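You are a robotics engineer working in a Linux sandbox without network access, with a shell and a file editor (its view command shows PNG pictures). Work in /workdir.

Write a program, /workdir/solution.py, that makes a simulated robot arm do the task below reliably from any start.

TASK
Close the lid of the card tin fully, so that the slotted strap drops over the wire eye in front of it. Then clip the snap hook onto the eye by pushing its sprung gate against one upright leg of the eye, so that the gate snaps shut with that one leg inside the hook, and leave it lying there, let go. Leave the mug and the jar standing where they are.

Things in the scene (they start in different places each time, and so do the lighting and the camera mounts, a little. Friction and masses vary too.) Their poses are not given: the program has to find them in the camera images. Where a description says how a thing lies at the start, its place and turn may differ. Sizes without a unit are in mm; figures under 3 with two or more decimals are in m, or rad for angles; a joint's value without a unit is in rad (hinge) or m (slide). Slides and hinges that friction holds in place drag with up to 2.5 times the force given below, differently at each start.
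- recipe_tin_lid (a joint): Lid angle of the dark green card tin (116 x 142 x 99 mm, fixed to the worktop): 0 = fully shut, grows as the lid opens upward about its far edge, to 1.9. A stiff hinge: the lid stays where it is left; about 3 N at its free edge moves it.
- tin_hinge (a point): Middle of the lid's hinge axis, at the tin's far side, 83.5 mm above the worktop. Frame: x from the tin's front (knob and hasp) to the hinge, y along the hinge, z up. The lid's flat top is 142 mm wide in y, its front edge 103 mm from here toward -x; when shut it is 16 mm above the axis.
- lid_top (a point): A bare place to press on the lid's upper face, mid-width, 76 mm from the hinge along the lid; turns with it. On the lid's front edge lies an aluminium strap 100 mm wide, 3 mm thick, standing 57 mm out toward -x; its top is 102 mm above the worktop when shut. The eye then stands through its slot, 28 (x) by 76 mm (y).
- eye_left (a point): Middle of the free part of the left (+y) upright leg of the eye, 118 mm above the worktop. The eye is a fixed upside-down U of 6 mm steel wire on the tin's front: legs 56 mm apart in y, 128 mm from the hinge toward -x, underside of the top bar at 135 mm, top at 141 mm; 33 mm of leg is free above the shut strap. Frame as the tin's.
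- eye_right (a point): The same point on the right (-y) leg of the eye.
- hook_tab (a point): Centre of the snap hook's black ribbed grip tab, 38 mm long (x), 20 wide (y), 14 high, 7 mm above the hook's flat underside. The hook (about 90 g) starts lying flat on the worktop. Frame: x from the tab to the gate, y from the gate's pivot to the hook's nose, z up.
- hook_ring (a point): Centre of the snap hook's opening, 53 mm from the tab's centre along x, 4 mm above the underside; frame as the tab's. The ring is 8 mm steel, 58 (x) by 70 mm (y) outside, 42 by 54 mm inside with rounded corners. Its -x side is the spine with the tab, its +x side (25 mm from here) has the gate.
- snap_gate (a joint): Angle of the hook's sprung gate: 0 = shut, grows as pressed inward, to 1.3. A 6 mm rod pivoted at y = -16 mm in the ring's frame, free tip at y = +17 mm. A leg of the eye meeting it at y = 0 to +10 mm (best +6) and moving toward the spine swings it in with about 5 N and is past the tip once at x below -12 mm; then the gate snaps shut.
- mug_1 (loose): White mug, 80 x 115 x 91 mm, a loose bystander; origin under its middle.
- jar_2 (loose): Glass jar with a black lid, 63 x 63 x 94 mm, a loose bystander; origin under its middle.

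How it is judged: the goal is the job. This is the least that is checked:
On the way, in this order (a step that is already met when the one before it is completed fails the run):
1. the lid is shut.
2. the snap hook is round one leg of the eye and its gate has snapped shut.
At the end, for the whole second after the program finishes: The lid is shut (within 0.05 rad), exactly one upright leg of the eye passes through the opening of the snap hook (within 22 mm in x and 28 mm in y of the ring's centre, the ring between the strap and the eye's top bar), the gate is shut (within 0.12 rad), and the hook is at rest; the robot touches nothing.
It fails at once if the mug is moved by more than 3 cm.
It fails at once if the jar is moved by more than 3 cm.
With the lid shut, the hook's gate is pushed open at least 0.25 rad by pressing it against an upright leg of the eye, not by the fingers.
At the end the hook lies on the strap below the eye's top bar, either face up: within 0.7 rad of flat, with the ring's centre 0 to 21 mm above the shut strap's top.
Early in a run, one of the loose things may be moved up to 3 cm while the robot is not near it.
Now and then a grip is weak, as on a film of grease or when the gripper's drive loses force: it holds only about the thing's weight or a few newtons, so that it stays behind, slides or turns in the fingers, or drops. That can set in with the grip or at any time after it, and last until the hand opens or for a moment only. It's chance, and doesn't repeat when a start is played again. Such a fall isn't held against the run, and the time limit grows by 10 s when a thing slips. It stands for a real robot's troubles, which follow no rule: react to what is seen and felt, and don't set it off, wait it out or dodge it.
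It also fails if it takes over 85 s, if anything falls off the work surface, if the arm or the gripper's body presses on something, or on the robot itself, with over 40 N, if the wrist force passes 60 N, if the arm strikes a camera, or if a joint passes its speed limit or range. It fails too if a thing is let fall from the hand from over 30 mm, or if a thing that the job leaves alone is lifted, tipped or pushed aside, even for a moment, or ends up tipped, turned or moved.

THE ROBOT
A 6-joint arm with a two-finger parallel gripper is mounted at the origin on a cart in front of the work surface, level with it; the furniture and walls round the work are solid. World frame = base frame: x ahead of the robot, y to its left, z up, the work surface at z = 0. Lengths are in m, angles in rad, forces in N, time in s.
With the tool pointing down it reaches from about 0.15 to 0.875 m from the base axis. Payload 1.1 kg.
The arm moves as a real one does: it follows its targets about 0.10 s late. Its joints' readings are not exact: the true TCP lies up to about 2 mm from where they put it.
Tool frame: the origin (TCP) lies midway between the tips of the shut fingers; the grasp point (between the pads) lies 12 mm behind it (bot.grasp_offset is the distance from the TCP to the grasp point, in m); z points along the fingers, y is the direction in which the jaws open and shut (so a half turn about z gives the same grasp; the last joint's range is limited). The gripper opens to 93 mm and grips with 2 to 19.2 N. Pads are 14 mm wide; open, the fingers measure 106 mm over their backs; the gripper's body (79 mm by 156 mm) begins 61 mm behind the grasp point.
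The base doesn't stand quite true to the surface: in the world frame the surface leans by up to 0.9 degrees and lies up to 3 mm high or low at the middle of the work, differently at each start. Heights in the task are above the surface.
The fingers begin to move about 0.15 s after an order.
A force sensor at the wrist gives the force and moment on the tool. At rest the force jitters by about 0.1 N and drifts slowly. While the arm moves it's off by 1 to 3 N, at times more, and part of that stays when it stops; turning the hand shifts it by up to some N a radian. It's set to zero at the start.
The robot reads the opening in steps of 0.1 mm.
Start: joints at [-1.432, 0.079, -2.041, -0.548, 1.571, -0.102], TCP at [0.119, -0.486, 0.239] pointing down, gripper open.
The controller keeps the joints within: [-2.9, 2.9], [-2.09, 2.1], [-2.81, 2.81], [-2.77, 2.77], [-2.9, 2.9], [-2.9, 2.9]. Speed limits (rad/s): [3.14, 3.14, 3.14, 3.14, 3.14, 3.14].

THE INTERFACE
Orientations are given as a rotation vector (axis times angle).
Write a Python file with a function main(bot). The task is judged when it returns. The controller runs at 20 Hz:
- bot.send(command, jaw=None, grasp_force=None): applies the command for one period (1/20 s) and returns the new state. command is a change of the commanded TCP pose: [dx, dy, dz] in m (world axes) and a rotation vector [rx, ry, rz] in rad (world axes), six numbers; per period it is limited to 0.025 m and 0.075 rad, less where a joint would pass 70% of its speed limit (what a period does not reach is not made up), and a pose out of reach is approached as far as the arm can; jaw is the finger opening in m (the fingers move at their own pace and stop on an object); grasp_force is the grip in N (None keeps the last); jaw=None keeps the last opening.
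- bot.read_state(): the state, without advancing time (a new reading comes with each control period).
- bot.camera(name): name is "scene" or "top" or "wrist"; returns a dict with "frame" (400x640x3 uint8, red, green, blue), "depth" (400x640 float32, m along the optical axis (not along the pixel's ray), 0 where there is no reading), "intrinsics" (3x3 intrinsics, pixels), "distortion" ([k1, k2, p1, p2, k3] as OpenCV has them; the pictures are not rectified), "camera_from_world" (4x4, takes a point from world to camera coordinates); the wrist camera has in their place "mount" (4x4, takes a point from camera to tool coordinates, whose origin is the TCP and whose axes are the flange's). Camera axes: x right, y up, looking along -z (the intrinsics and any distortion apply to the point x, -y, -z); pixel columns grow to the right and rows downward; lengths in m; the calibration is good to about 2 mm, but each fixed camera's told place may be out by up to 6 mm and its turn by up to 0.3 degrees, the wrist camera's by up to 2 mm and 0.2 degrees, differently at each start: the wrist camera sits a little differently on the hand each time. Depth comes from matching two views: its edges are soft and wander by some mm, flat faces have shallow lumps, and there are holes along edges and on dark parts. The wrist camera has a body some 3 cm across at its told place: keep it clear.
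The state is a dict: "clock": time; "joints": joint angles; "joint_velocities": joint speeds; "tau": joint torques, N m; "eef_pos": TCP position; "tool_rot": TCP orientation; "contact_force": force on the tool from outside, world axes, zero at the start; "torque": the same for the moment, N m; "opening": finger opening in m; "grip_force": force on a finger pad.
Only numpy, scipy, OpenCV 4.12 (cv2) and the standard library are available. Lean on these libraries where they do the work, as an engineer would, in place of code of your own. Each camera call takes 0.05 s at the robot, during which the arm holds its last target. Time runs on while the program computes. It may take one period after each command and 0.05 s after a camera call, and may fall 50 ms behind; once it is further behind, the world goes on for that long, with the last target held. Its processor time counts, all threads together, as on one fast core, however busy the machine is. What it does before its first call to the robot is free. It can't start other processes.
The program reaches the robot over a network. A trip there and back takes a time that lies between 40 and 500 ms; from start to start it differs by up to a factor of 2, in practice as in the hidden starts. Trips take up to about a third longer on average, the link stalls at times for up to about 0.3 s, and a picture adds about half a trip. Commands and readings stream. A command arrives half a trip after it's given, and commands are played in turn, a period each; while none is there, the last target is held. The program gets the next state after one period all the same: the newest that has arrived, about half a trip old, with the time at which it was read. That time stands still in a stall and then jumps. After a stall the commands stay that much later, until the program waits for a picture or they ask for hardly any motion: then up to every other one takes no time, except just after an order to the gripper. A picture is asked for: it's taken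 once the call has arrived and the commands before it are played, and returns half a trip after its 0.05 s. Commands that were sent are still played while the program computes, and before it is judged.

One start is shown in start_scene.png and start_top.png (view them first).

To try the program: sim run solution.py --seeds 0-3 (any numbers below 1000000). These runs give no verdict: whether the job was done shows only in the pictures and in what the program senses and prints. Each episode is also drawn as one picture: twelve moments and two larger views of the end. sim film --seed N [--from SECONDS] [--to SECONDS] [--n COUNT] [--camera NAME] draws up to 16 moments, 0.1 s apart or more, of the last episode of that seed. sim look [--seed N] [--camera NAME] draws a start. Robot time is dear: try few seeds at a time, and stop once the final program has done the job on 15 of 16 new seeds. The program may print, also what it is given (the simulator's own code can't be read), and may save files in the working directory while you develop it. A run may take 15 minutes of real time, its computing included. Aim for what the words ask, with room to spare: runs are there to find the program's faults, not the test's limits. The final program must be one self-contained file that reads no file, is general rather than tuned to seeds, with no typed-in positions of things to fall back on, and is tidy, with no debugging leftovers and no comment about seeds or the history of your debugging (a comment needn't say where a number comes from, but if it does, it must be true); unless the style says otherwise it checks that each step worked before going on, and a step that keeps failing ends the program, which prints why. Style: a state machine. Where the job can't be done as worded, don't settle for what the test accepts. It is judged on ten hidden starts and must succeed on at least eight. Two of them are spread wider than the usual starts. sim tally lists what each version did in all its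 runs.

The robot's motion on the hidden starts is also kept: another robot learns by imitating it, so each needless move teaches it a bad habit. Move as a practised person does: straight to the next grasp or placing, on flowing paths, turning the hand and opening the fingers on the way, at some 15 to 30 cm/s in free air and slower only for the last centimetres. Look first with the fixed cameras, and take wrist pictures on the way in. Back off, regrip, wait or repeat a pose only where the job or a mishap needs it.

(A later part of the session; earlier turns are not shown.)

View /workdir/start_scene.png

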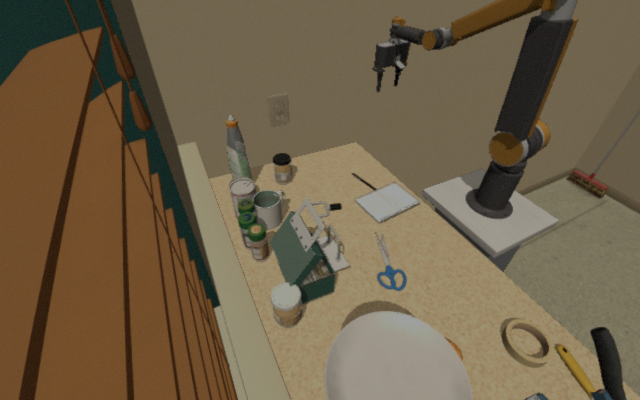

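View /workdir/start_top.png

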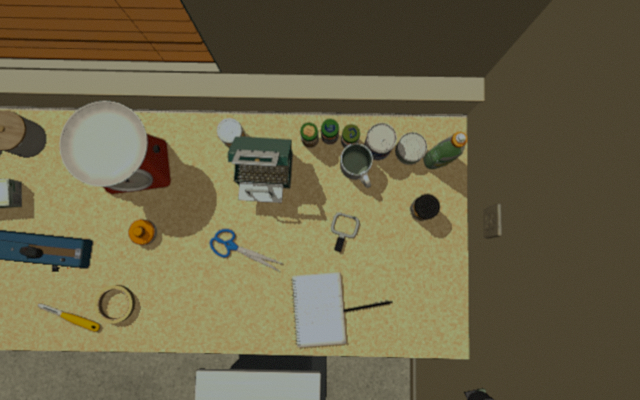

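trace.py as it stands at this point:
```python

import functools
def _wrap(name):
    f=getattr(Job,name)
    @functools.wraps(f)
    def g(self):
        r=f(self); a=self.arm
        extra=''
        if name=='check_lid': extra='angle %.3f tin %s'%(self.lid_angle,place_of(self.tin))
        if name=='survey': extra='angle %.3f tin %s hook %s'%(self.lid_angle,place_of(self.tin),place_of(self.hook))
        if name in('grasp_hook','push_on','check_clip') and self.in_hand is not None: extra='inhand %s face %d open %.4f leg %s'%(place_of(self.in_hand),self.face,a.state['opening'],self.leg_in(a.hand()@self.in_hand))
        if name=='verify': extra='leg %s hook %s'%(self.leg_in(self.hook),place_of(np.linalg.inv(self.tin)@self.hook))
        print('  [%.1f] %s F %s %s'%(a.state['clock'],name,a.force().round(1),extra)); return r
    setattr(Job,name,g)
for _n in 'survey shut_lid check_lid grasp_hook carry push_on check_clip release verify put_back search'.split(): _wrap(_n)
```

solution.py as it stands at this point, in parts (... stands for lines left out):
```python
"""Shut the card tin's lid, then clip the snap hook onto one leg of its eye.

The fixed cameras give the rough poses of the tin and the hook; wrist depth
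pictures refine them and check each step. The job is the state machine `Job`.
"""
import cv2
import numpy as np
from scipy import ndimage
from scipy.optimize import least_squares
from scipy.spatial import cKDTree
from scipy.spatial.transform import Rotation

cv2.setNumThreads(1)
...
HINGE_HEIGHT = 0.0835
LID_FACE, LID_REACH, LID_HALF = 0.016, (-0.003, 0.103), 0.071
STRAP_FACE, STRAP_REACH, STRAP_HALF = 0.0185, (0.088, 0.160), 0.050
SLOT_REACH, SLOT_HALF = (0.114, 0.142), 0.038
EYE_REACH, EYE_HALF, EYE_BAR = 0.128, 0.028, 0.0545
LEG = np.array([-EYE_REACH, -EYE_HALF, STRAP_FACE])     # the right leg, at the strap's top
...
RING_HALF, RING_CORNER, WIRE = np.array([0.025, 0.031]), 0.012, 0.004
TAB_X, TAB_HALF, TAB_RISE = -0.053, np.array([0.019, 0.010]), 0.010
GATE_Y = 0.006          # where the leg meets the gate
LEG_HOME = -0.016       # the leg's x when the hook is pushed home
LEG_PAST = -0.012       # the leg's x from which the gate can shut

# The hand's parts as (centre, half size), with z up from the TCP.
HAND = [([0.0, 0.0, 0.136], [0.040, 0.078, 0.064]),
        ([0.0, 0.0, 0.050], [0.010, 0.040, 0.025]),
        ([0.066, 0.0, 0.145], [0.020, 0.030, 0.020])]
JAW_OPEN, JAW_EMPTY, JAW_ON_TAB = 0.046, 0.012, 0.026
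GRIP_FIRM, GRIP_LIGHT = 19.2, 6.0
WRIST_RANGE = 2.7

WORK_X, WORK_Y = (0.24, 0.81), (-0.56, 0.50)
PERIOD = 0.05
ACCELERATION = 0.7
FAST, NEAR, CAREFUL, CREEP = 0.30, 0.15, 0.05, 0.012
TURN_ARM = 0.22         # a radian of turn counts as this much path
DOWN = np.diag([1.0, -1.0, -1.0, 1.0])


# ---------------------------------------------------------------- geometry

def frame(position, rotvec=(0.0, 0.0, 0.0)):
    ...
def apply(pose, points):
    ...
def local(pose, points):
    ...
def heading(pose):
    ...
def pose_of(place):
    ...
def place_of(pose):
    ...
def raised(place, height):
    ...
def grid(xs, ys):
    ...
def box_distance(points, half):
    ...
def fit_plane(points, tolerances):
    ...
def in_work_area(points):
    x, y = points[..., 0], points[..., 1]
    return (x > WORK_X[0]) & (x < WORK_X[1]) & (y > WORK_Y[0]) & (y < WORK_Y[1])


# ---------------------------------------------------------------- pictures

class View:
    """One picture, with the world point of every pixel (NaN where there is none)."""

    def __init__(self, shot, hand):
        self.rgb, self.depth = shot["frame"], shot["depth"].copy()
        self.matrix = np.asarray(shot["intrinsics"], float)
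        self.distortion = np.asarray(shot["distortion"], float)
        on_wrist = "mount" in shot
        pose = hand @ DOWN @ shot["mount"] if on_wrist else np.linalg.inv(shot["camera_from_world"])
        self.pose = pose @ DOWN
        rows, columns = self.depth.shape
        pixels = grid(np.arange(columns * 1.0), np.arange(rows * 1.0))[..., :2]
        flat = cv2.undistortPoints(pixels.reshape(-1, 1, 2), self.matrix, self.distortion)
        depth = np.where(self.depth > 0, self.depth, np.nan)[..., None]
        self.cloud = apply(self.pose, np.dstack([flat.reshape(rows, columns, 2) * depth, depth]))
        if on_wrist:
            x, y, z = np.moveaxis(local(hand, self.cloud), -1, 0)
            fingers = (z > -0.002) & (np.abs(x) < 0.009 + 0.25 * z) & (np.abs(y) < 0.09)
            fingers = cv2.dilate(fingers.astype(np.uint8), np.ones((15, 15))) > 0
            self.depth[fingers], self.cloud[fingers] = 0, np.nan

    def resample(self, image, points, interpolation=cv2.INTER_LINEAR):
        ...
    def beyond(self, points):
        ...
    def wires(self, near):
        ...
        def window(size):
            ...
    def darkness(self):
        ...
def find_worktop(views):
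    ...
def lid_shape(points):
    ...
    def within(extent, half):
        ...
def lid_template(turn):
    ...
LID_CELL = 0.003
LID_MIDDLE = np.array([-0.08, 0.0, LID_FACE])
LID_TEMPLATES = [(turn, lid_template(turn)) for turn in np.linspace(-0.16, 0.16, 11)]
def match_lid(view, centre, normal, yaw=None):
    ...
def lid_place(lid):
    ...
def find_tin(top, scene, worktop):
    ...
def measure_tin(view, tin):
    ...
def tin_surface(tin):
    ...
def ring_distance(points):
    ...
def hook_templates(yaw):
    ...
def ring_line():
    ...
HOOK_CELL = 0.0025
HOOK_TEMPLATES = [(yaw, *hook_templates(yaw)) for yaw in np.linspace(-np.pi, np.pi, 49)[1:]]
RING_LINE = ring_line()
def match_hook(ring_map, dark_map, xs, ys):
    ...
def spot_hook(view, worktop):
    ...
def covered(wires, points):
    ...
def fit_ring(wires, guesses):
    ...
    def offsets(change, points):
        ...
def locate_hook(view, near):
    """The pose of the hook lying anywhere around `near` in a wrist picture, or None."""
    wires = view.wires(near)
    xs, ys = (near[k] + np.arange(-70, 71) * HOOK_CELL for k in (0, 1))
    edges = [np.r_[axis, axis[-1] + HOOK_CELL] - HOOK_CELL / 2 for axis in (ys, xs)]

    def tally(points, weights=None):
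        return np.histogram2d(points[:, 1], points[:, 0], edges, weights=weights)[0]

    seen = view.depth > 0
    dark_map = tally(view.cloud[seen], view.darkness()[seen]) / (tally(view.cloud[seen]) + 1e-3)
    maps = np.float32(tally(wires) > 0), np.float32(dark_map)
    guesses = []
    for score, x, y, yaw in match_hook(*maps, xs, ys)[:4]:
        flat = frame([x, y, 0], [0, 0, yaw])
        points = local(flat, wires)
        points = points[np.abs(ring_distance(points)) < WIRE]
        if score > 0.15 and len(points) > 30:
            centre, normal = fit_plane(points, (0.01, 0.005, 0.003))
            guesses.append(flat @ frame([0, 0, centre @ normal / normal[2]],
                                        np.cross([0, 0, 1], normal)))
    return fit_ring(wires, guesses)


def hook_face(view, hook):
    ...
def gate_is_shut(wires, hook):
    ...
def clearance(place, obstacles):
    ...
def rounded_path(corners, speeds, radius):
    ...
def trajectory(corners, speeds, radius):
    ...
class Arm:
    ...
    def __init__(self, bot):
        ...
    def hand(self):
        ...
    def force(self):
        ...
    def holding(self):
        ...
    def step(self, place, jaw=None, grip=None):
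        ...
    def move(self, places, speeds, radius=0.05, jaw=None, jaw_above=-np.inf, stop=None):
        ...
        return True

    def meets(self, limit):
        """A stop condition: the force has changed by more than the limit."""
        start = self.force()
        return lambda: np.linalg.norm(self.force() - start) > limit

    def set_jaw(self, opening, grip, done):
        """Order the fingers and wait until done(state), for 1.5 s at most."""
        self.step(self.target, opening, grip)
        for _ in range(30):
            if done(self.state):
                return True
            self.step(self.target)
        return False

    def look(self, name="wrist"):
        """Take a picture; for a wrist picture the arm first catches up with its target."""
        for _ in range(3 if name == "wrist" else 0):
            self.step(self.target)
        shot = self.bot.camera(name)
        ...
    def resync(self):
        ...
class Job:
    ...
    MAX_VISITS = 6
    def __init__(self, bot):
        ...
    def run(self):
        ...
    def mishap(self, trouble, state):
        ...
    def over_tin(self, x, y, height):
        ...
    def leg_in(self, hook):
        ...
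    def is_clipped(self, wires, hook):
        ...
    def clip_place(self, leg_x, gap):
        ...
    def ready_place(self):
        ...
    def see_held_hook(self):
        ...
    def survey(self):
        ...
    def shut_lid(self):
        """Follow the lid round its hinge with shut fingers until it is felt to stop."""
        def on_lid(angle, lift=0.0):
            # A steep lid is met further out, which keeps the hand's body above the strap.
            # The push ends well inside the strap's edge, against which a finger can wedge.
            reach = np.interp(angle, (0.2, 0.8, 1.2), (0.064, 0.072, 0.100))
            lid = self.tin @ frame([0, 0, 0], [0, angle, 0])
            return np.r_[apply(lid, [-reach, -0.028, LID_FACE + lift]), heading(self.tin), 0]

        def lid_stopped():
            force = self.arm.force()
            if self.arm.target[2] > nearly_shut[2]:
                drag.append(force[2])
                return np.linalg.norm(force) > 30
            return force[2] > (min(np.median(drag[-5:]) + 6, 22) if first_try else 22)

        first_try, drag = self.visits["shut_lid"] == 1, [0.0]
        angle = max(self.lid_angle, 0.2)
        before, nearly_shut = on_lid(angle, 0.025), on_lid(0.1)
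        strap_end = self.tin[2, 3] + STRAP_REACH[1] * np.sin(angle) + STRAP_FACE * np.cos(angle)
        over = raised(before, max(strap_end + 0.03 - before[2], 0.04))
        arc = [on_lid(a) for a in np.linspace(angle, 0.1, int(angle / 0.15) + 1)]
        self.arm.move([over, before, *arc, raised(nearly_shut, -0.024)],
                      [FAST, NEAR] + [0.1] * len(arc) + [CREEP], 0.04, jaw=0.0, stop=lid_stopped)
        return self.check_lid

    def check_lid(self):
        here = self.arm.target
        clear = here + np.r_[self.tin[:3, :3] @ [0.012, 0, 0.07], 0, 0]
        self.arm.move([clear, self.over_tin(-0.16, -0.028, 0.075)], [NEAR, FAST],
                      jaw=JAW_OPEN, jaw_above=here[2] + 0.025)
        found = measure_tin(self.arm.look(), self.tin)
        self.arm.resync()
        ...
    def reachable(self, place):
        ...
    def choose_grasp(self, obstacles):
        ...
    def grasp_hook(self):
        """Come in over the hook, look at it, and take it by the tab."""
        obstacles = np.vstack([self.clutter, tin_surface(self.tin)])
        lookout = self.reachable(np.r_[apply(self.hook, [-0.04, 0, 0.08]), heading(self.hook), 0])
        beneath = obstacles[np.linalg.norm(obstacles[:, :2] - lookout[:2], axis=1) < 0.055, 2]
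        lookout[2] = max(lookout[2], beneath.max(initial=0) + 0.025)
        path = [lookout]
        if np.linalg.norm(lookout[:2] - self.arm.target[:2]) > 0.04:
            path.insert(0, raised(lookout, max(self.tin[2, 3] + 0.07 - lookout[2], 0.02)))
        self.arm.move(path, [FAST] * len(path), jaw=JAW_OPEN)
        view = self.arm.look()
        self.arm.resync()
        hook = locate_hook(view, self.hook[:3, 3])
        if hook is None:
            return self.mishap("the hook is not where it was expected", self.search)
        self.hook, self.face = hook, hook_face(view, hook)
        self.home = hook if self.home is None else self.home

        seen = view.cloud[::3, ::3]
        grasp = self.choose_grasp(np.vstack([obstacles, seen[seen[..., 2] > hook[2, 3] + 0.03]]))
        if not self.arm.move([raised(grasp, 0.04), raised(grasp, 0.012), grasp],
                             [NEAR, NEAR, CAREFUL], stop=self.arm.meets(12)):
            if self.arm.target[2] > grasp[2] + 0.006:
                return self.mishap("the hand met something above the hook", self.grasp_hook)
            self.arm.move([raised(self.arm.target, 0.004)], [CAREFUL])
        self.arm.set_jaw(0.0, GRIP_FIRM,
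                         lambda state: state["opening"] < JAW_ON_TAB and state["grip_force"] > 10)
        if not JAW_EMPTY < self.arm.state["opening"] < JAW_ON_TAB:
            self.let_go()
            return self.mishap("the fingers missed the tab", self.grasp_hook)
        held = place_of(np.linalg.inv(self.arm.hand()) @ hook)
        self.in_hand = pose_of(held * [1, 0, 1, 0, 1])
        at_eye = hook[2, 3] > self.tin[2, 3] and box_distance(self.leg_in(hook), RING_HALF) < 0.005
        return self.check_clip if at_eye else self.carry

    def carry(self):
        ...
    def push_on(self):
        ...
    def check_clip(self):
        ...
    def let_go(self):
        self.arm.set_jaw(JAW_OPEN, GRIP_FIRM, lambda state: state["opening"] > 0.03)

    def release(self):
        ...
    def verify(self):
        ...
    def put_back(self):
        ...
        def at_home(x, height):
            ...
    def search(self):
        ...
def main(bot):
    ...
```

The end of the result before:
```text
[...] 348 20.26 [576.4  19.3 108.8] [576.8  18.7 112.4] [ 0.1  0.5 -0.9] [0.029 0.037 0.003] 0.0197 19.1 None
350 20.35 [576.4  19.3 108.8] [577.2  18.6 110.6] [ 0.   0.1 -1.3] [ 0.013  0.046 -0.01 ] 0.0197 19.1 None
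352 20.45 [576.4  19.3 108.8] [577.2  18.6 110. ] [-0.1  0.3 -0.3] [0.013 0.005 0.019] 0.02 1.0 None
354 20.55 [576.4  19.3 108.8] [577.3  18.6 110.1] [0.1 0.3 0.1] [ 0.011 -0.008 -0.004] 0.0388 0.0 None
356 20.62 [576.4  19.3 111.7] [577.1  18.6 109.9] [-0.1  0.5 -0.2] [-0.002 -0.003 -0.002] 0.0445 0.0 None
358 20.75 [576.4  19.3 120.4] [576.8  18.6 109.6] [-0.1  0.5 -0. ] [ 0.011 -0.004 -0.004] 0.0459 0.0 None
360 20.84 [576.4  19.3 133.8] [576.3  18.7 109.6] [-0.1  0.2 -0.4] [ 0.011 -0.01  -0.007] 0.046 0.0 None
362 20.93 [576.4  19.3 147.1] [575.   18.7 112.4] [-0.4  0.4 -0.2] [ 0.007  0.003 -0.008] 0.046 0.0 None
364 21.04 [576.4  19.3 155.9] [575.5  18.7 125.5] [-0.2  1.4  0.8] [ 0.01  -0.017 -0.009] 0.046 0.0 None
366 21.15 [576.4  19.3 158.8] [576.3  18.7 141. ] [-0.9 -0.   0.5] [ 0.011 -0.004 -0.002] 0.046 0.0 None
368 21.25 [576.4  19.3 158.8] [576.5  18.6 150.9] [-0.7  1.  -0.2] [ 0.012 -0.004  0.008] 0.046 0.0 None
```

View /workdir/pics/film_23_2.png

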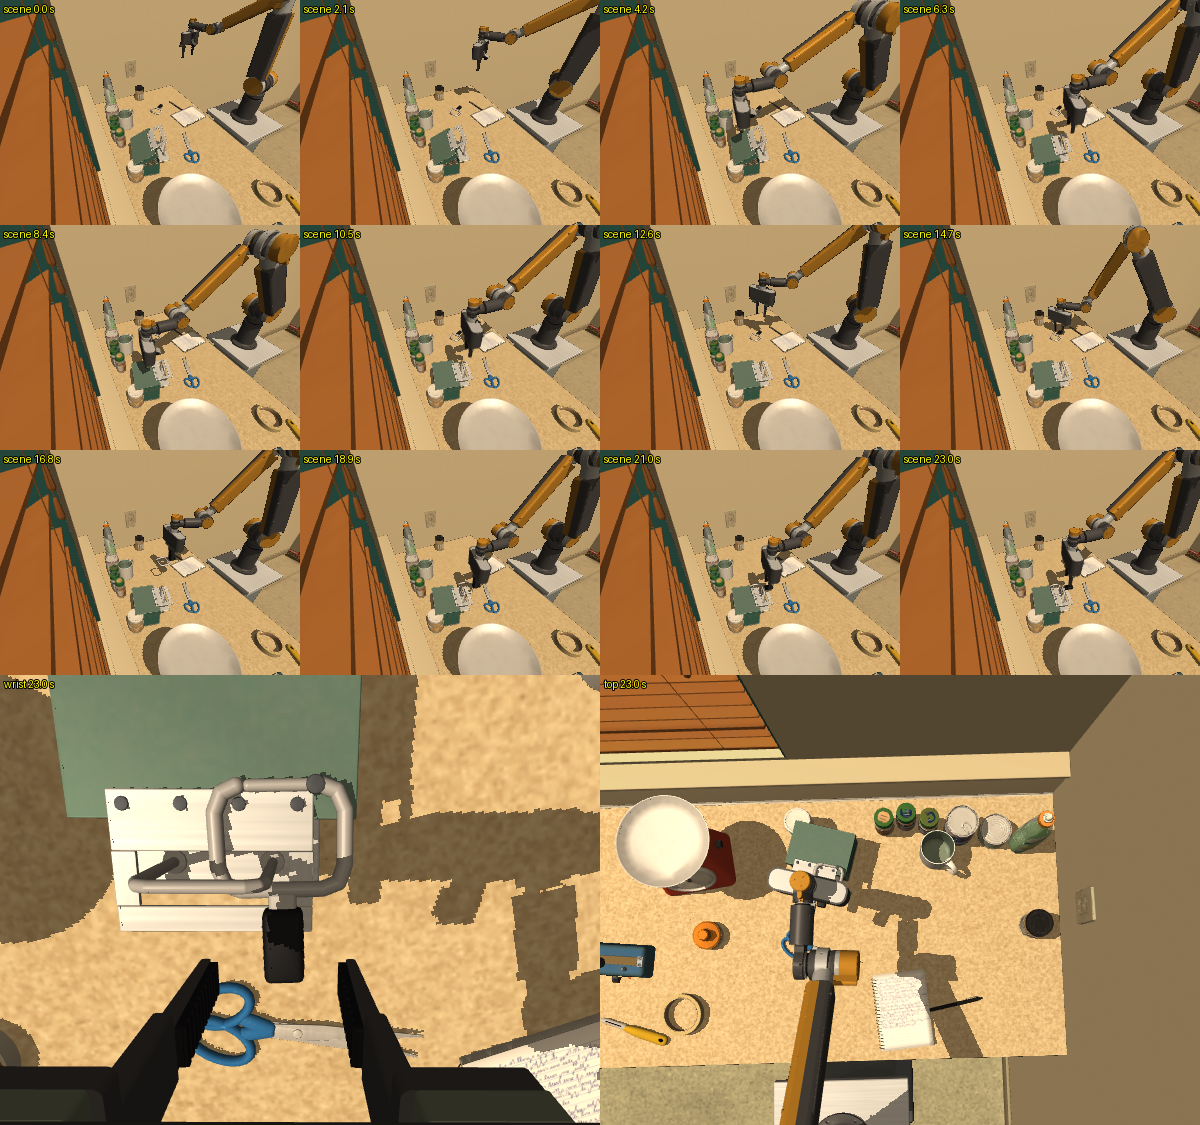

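```bash
cd /workdir; python3 - <<'E'
s=open('solution.py').read()
a=s.index("        def lid_stopped():");b=s.index("        return self.check_lid")
s=s[:a]+'''        def lid_stopped():
            force = self.arm.force()
            felt.append(force[2])
            low = self.arm.state["eef_pos"][2] < nearly_shut[2] + 0.001
            rising = force[2] > max(np.median(felt[-10:]) + 3.5, least_force)
            return (low and rising) or np.linalg.norm(force) > 28

        felt, least_force = [], 5 if self.visits["shut_lid"] == 1 else 16
        angle = max(self.lid_angle, 0.2)
        before, nearly_shut = on_lid(angle, 0.025), on_lid(0.08)
        strap_end = self.tin[2, 3] + STRAP_REACH[1] * np.sin(angle) + STRAP_FACE * np.cos(angle)
        over = raised(before, max(strap_end + 0.03 - before[2], 0.04))
        arc = [on_lid(a) for a in np.linspace(angle, 0.08, int(angle / 0.15) + 1)]
        # The loaded arm gives outward; pressing a little inward keeps the force upright.
        inward = -nearly_shut[:2] / np.linalg.norm(nearly_shut[:2])
        pressed = nearly_shut + 0.02 * np.r_[0.55 * inward, -1, 0, 0]
        self.arm.move([over, before, *arc, pressed], [FAST, NEAR] + [0.1] * len(arc) + [CREEP],
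                      0.04, jaw=0.0, stop=lid_stopped)
'''+s[b:]
s=s.replace("0.05, 0.012\n","0.05, 0.011\n")
s=s.replace('''        rows, columns = self.depth.shape
        pixels = grid(np.arange(columns * 1.0), np.arange(rows * 1.0))[..., :2]
        flat = cv2.undistortPoints(pixels.reshape(-1, 1, 2), self.matrix, self.distortion)
        depth = np.where(self.depth > 0, self.depth, np.nan)[..., None]
        self.cloud = apply(self.pose, np.dstack([flat.reshape(rows, columns, 2) * depth, depth]))
''','''        rays = pixel_rays(self.depth.shape, tuple(self.matrix.flat), tuple(self.distortion))
        self.cloud = apply(self.pose, rays * np.where(self.depth > 0, self.depth, np.nan)[..., None])
''')
s=s.replace('''class View:''','''@cache
def pixel_rays(shape, matrix, distortion):
    """Each pixel's ray in OpenCV's camera axes, scaled to unit depth."""
    pixels = grid(np.arange(shape[1] * 1.0), np.arange(shape[0] * 1.0))[..., :2].reshape(-1, 1, 2)
    flat = cv2.undistortPoints(pixels, np.reshape(matrix, (3, 3)), np.array(distortion))
    return np.dstack([flat.reshape(*shape, 2), np.ones(shape)])


class View:''')
s=s.replace('import cv2\n','from functools import cache\n\nimport cv2\n',1)
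s=s.replace('''    seen = view.depth > 0
    dark_map = tally(view.cloud[seen], view.darkness()[seen]) / (tally(view.cloud[seen]) + 1e-3)
''','''    seen = view.depth[::2, ::2] > 0
    cloud, darkness = view.cloud[::2, ::2][seen], view.darkness()[::2, ::2][seen]
    dark_map = tally(cloud, darkness) / (tally(cloud) + 1e-3)
''')
open('solution.py','w').write(s)
E
cat solution.py trace.py rec.py > t.py; sim run t.py --seeds 3-6
```

```text
seed 3: ran (20.15 s, 0.65 s of it while the program computed)
  peaks (forces smoothed over 0.04 s; joint_speed as a share of its limit): {'wrist_N': 19.23, 'joint_speed': 0.34}
  printed:
      [0.6] survey F [-0. -0. -0.] angle 0.614 tin [ 0.6484 -0.0277  0.0847 -0.2081  0.    ] hook [ 0.5325 -0.2725  0.0033  0.3927 -0.    ]
      [6.0] shut_lid F [1.8 1.5 9.9] 
      [7.8] check_lid F [-0.4 -0.4 -0.3] angle 0.001 tin [ 0.6509 -0.0328  0.0832 -0.2189 -0.    ]
      [12.1] grasp_hook F [-0.6 -0.3 -0.7] inhand [ 0.0452  0.      0.0003  0.     -0.0064] face 1 open 0.0197 leg [0.0788 0.2352]
      [14.3] carry F [-0.5  1.  -1.4] 
      [16.3] push_on F [-2.6 -1.3 -1.3] inhand [ 0.045   0.0001 -0.0002  0.0202  0.0025] face 1 open 0.0197 leg [0.0065 0.0071]
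      [17.0] check_clip F [-0.7  0.1 -1.2] inhand [ 0.0449 -0.0001 -0.0003 -0.0002  0.0043] face 1 open 0.0197 leg [-0.0162  0.0063]
      [17.6] release F [-0.4  0.1 -0.2] 
      [18.7] verify F [-0.2  0.2 -0.5] leg [-0.0167  0.0061] hook [-0.1114 -0.0344  0.0232 -0.0092  0.0004]
    Done: the lid is shut and the hook lies clipped round one leg of the eye.
    data/run_143960.pkl
seed 4: ran (20.62 s, 0.57 s of it while the program computed)
  peaks (forces smoothed over 0.04 s; joint_speed as a share of its limit): {'wrist_N': 17.77, 'joint_speed': 0.31}
  printed:
      [0.7] survey F [ 0.1 -0.1 -0. ] angle 0.973 tin [ 0.7022  0.1156  0.0815 -0.0097  0.    ] hook [ 0.455  -0.2525  0.0058  0.5236 -0.    ]
      [6.3] shut_lid F [ 2.1 -0.4  6.7] 
      [8.1] check_lid F [ 1.5 -0.1 -0.2] angle 0.005 tin [ 0.713   0.1153  0.0858 -0.0033 -0.    ]
      [12.7] grasp_hook F [1.7 0.1 0. ] inhand [ 0.0452  0.     -0.0007  0.      0.0186] face 1 open 0.0197 leg [0.2558 0.265 ]
      [14.9] carry F [ 2.4  0.2 -1.6] 
      [17.0] push_on F [ 1.2  0.1 -0.8] inhand [ 0.0453  0.0006 -0.0016 -0.0041  0.0248] face 1 open 0.0197 leg [-0.0027  0.0069]
      [17.4] check_clip F [ 1.1 -0.2 -0.8] inhand [ 0.0455  0.0004 -0.0017  0.0149  0.028 ] face 1 open 0.0197 leg [-0.0161  0.0069]
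      [18.1] release F [ 1.6 -0.3  0.2] 
      [19.2] verify F [ 1.3 -0.3 -0.2] leg [-0.0166  0.0073] hook [-0.1111 -0.0349  0.0238  0.0238  0.0232]
    Done: the lid is shut and the hook lies clipped round one leg of the eye.
    data/run_141360.pkl
seed 5: ran (19.37 s, 0.57 s of it while the program computed)
  peaks (forces smoothed over 0.04 s; joint_speed as a share of its limit): {'wrist_N': 16.02, 'joint_speed': 0.4}
  printed:
      [0.5] survey F [-0.  -0.  -0.1] angle 0.742 tin [ 0.7037  0.1256  0.0844 -0.1695  0.    ] hook [ 0.515  -0.1775  0.0016  0.5236 -0.    ]
      [6.0] shut_lid F [0.1 1.4 9.2] 
      [7.7] check_lid F [-0.3 -0.7 -0.1] angle 0.002 tin [ 0.7097  0.1235  0.0869 -0.1685 -0.    ]
      [11.9] grasp_hook F [-0.5 -1.5 -0.2] inhand [0.0451 0.     0.0006 0.     0.0016] face 1 open 0.0198 leg [0.2052 0.2158]
      [14.0] carry F [-0.3 -0.3 -1.4] 
      [16.0] push_on F [-0.6 -1.5 -0.6] inhand [0.045  0.0001 0.0003 0.013  0.0038] face 1 open 0.0198 leg [-0.0044  0.006 ]
      [16.4] check_clip F [-0.4 -0.8 -0.9] inhand [0.045  0.0003 0.0002 0.0209 0.0097] face 1 open 0.0198 leg [-0.016   0.0059]
      [17.0] release F [-0.4 -0.9  0.6] 
      [18.0] verify F [-0.3 -0.8 -0.2] leg [-0.0165  0.0057] hook [-0.1115 -0.034   0.0232 -0.0135  0.0123]
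    Done: the lid is shut and the hook lies clipped round one leg of the eye.
    data/run_142645.pkl
seed 6: ran (19.42 s, 0.76 s of it while the program computed)
  peaks (forces smoothed over 0.04 s; joint_speed as a share of its limit): {'wrist_N': 22.87, 'joint_speed': 0.26}
  printed:
      [0.5] survey F [ 0.1  0.  -0. ] angle 0.517 tin [ 0.7446  0.0387  0.0827  0.3082 -0.    ] hook [ 0.5025 -0.24    0.005  -0.6545  0.    ]
      [5.9] shut_lid F [-1.  -1.3  9.8] 
      [7.7] check_lid F [-1.3 -0.6  0.3] angle 0.004 tin [ 0.7481  0.0372  0.0886  0.3147 -0.    ]
      [11.9] grasp_hook F [-0.8 -0.1  0.3] inhand [ 0.0445  0.     -0.0005  0.      0.0139] face 1 open 0.0195 leg [-0.0578  0.2319]
      [13.7] carry F [-1.  -0.5 -1. ] 
      [15.8] push_on F [-2.3 -3.6 -1.4] inhand [ 0.0443 -0.0005 -0.0017 -0.0051  0.0245] face 1 open 0.0195 leg [0.0026 0.0073]
      [16.3] check_clip F [-1.8 -0.9 -0.7] inhand [ 0.0445 -0.0003 -0.0018  0.0032  0.0328] face 1 open 0.0195 leg [-0.016   0.0063]
      [16.9] release F [-1.6 -0.9  0.4] 
      [18.0] verify F [-1.6 -0.5 -0.1] leg [-0.0158  0.0068] hook [-0.1119 -0.0343  0.0233  0.0295  0.0245]
    Done: the lid is shut and the hook lies clipped round one leg of the eye.
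    data/run_173978.pkl
seed 3 drawn, picture: /workdir/pics/film_27_3.png
seed 4 drawn, picture: /workdir/pics/film_27_4.png
seed 5 drawn, picture: /workdir/pics/film_27_5.png
seed 6 drawn, picture: /workdir/pics/film_27_6.png
4 run
```

```bash
cd /workdir; python3 - <<'E'
s=open('solution.py').read()
s=s.replace('''        self.arm.set_jaw(0.0, GRIP_FIRM,
                         lambda state: state["opening"] < JAW_ON_TAB and state["grip_force"] > 10)
        if not JAW_EMPTY < self.arm.state["opening"] < JAW_ON_TAB:
            self.let_go()
            return self.mishap("the fingers missed the tab", self.grasp_hook)
''','''        self.arm.set_jaw(0.0, lambda opening: opening < JAW_ON_TAB)
        self.arm.step(self.arm.target)
        if not JAW_EMPTY < self.arm.state["opening"] < JAW_ON_TAB:
            self.let_go()
            return self.mishap("the fingers missed the tab", self.grasp_hook)
''')
s=s.replace('''    def set_jaw(self, opening, grip, done):
        """Order the fingers and wait until done(state), for 1.5 s at most."""
        self.step(self.target, opening, grip)
        for _ in range(30):
            if done(self.state):
                return True
            self.step(self.target)
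        return False
''','''    def set_jaw(self, opening, done):
        """Order the fingers and wait until done(measured opening), for 1.5 s at most."""
        self.step(self.target, opening, GRIP_FIRM)
        for _ in range(30):
            if done(self.state["opening"]):
                return
            self.step(self.target)
''')
s=s.replace('self.arm.set_jaw(JAW_OPEN, GRIP_FIRM, lambda state: state["opening"] > 0.03)','self.arm.set_jaw(JAW_OPEN, lambda opening: opening > 0.03)')
s=s.replace("        self.arm.step(self.arm.target)\n        if not JAW_EMPTY","        if not JAW_EMPTY")
s=s.replace("JAW_ON_TAB = 0.046, 0.012, 0.026","JAW_ON_TAB = 0.046, 0.012, 0.024")
open('solution.py','w').write(s)
E
cat > inj.py <<'E'

# FAULT=(state, step, kind, duration)
_cur={'n':None,'k':0,'on':False,'used':False,'left':0}
def _wrap2(name):
    f=getattr(Job,name)
    @functools.wraps(f)
    def g(self):
        _cur['n']=name;_cur['k']=0;return f(self)
    setattr(Job,name,g)
for _n in 'survey shut_lid check_lid grasp_hook carry push_on check_clip release verify put_back search'.split(): _wrap2(_n)
_send=Rec.send
def _s(s,c,jaw=None,grasp_force=None):
    _cur['k']+=1
    if jaw is not None and jaw>.03: _cur['on']=False
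    if not _cur['used'] and _cur['n']==FAULT[0] and _cur['k']==FAULT[1]:
        _cur.update(used=True,on=True,left=FAULT[3]);print('  FAULT',FAULT)
        if FAULT[2]=='weak': grasp_force=2
        else: jaw=FAULT[2]
    elif _cur['on']:
        _cur['left']-=1;grasp_force=None
        if _cur['left']<=0: _cur['on']=False;jaw=0;grasp_force=19.2
    return _send(s,c,jaw,grasp_force)
Rec.send=_s
E
cat > f.sh <<'E'
(cat solution.py trace.py rec.py; echo "FAULT=$2"; cat inj.py) > t_$1.py; sim run t_$1.py --seeds $1 | grep -v -e survey -e shut_lid -e check_lid -e '^1 run'
E
sh f.sh 7 "('carry',1,'weak',999)"; sh f.sh 8 "('carry',22,0.026,8)"; sh f.sh 9 "('push_on',14,'weak',999)"
```

```text
seed 7: ran (27.38 s, 0.87 s of it while the program computed)
  peaks (forces smoothed over 0.04 s; joint_speed as a share of its limit): {'wrist_N': 14.36, 'joint_speed': 0.21}
  printed:
      [11.7] grasp_hook F [-0.8  0.2  0.2] inhand [ 0.0451  0.      0.0002  0.     -0.0005] face 1 open 0.0197 leg [0.0641 0.2452]
      FAULT ('carry', 1, 'weak', 999)
      [13.4] carry F [-1.2  0.1 -1.5] 
    13.9 s: the hook has turned in the fingers; next: put_back
      [13.9] push_on F [-1.1  0.  -0.9] inhand [ 0.0451  0.      0.0002  0.     -0.0005] face 1 open 0.0199 leg [0.0721 0.0074]
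      [17.5] put_back F [-0.9  0.3 -0. ] 
      [20.3] grasp_hook F [-0.7  0.9 -0.6] inhand [ 0.0451  0.      0.0002  0.     -0.0026] face 1 open 0.0197 leg [0.0966 0.2403]
      [22.0] carry F [-1.5  0.7 -0.5] 
      [24.0] push_on F [-1.4 -0.  -0.9] inhand [ 0.0449  0.0004 -0.0002 -0.0019  0.0107] face 1 open 0.0197 leg [-0.0059  0.0062]
      [24.4] check_clip F [-1.3  0.2 -0.9] inhand [ 0.0451  0.0003 -0.0003 -0.0235  0.0072] face 1 open 0.0197 leg [-0.0163  0.0061]
      [25.0] release F [-1.   0.1  0.2] 
      [26.0] verify F [-1.1  0.2 -0.2] leg [-0.0163  0.0065] hook [-0.1117 -0.0345  0.0235  0.0011  0.0025]
    Done: the lid is shut and the hook lies clipped round one leg of the eye.
    data/run_167540.pkl
seed 7 drawn, picture: /workdir/pics/film_28_7.png
seed 8: ran (37.04 s, 1.57 s of it while the program computed)
  peaks (forces smoothed over 0.04 s; joint_speed as a share of its limit): {'wrist_N': 22.18, 'joint_speed': 0.23}
  printed:
      [12.3] grasp_hook F [1.6 1.4 0.6] inhand [ 0.0448  0.     -0.      0.      0.0098] face 1 open 0.0198 leg [-0.1175  0.22  ]
      [13.0] carry F [ 1.6 -0.6 -1.4] 
    13.0 s: the hook has left the fingers; next: search
      [13.0] push_on F [ 1.6 -0.6 -1.4] inhand [ 0.0448  0.     -0.      0.      0.0098] face 1 open 0.0080 leg [-0.1174  0.22  ]
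      [14.2] search F [ 1.4 -0.  -0.3] 
      [17.5] grasp_hook F [ 1.2  0.  -0.1] inhand [ 0.0449  0.     -0.0001  0.      0.015 ] face 1 open 0.0197 leg [-0.118   0.2199]
      [18.1] carry F [ 0.8  0.2 -0.7] 
    18.1 s: the hook has left the fingers; next: search
      [18.1] push_on F [ 0.8  0.2 -0.7] inhand [ 0.0449  0.     -0.0001  0.      0.015 ] face 1 open 0.0035 leg [-0.1182  0.2199]
      [19.3] search F [ 1.2 -0.1 -0.2] 
      [22.6] grasp_hook F [ 1.4  0.5 -0.4] inhand [ 0.045   0.     -0.0001  0.      0.0142] face 1 open 0.0197 leg [-0.1215  0.2177]
      FAULT ('carry', 22, 0.026, 8)
      [24.5] carry F [2.5 0.4 1. ] 
    25.1 s: the hook has left the fingers; next: search
      [25.1] push_on F [2.  0.1 0.2] inhand [ 0.045   0.     -0.0001  0.      0.0142] face 1 open 0.0005 leg [0.072 0.007]
      [26.0] search F [ 1.7  0.1 -0.1] 
      [29.7] grasp_hook F [ 1.8  0.1 -0.1] inhand [0.045  0.     0.0001 0.     0.0092] face 1 open 0.0197 leg [0.0574 0.1191]
      [31.0] carry F [ 1.5  0.7 -0.6] 
      [33.1] push_on F [ 1.2 -2.7 -0.8] inhand [ 0.0448  0.0011 -0.0001 -0.0103  0.0211] face 1 open 0.0197 leg [-0.0016  0.007 ]
      [33.7] check_clip F [ 1.5  0.1 -0.9] inhand [ 0.0448  0.0013 -0.     -0.01    0.0188] face 1 open 0.0197 leg [-0.0161  0.0058]
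      [34.4] release F [1.5 0.1 0.2] 
      [35.6] verify F [1.6 0.1 0.1] leg [-0.0166  0.0066] hook [-0.1113 -0.0347  0.0233 -0.0047  0.0145]
    Done: the lid is shut and the hook lies clipped round one leg of the eye.
    data/run_145934.pkl
seed 8 drawn, picture: /workdir/pics/film_29_8.png
seed 9: ran (18.52 s, 0.66 s of it while the program computed)
  peaks (forces smoothed over 0.04 s; joint_speed as a share of its limit): {'wrist_N': 14.68, 'joint_speed': 0.43}
  printed:
      [11.5] grasp_hook F [-0.5  0.5  0.3] inhand [ 0.0415  0.     -0.033   0.      0.6102] face 1 open 0.0232 leg [-0.0299  0.0998]
      [13.2] carry F [-1.9  0.6 -0.4] 
      FAULT ('push_on', 14, 'weak', 999)
      [15.1] push_on F [-1.   1.2 -0.3] inhand [ 0.0385 -0.     -0.0334  0.0037  0.6361] face 1 open 0.0204 leg [-0.0028  0.006 ]
      [15.6] check_clip F [-2.7  0.4  0.1] inhand [ 0.0358 -0.0046 -0.0363 -0.1006  0.697 ] face 1 open 0.0204 leg [-0.0157  0.0091]
      [16.1] release F [-0.7  1.  -0. ] 
      [17.1] verify F [-0.7  0.5 -0.2] leg [-0.0157  0.0081] hook [-0.1128 -0.0373  0.0225 -0.073   0.0423]
    Done: the lid is shut and the hook lies clipped round one leg of the eye.
    data/run_139625.pkl
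seed 9 drawn, picture: /workdir/pics/film_30_9.png
```

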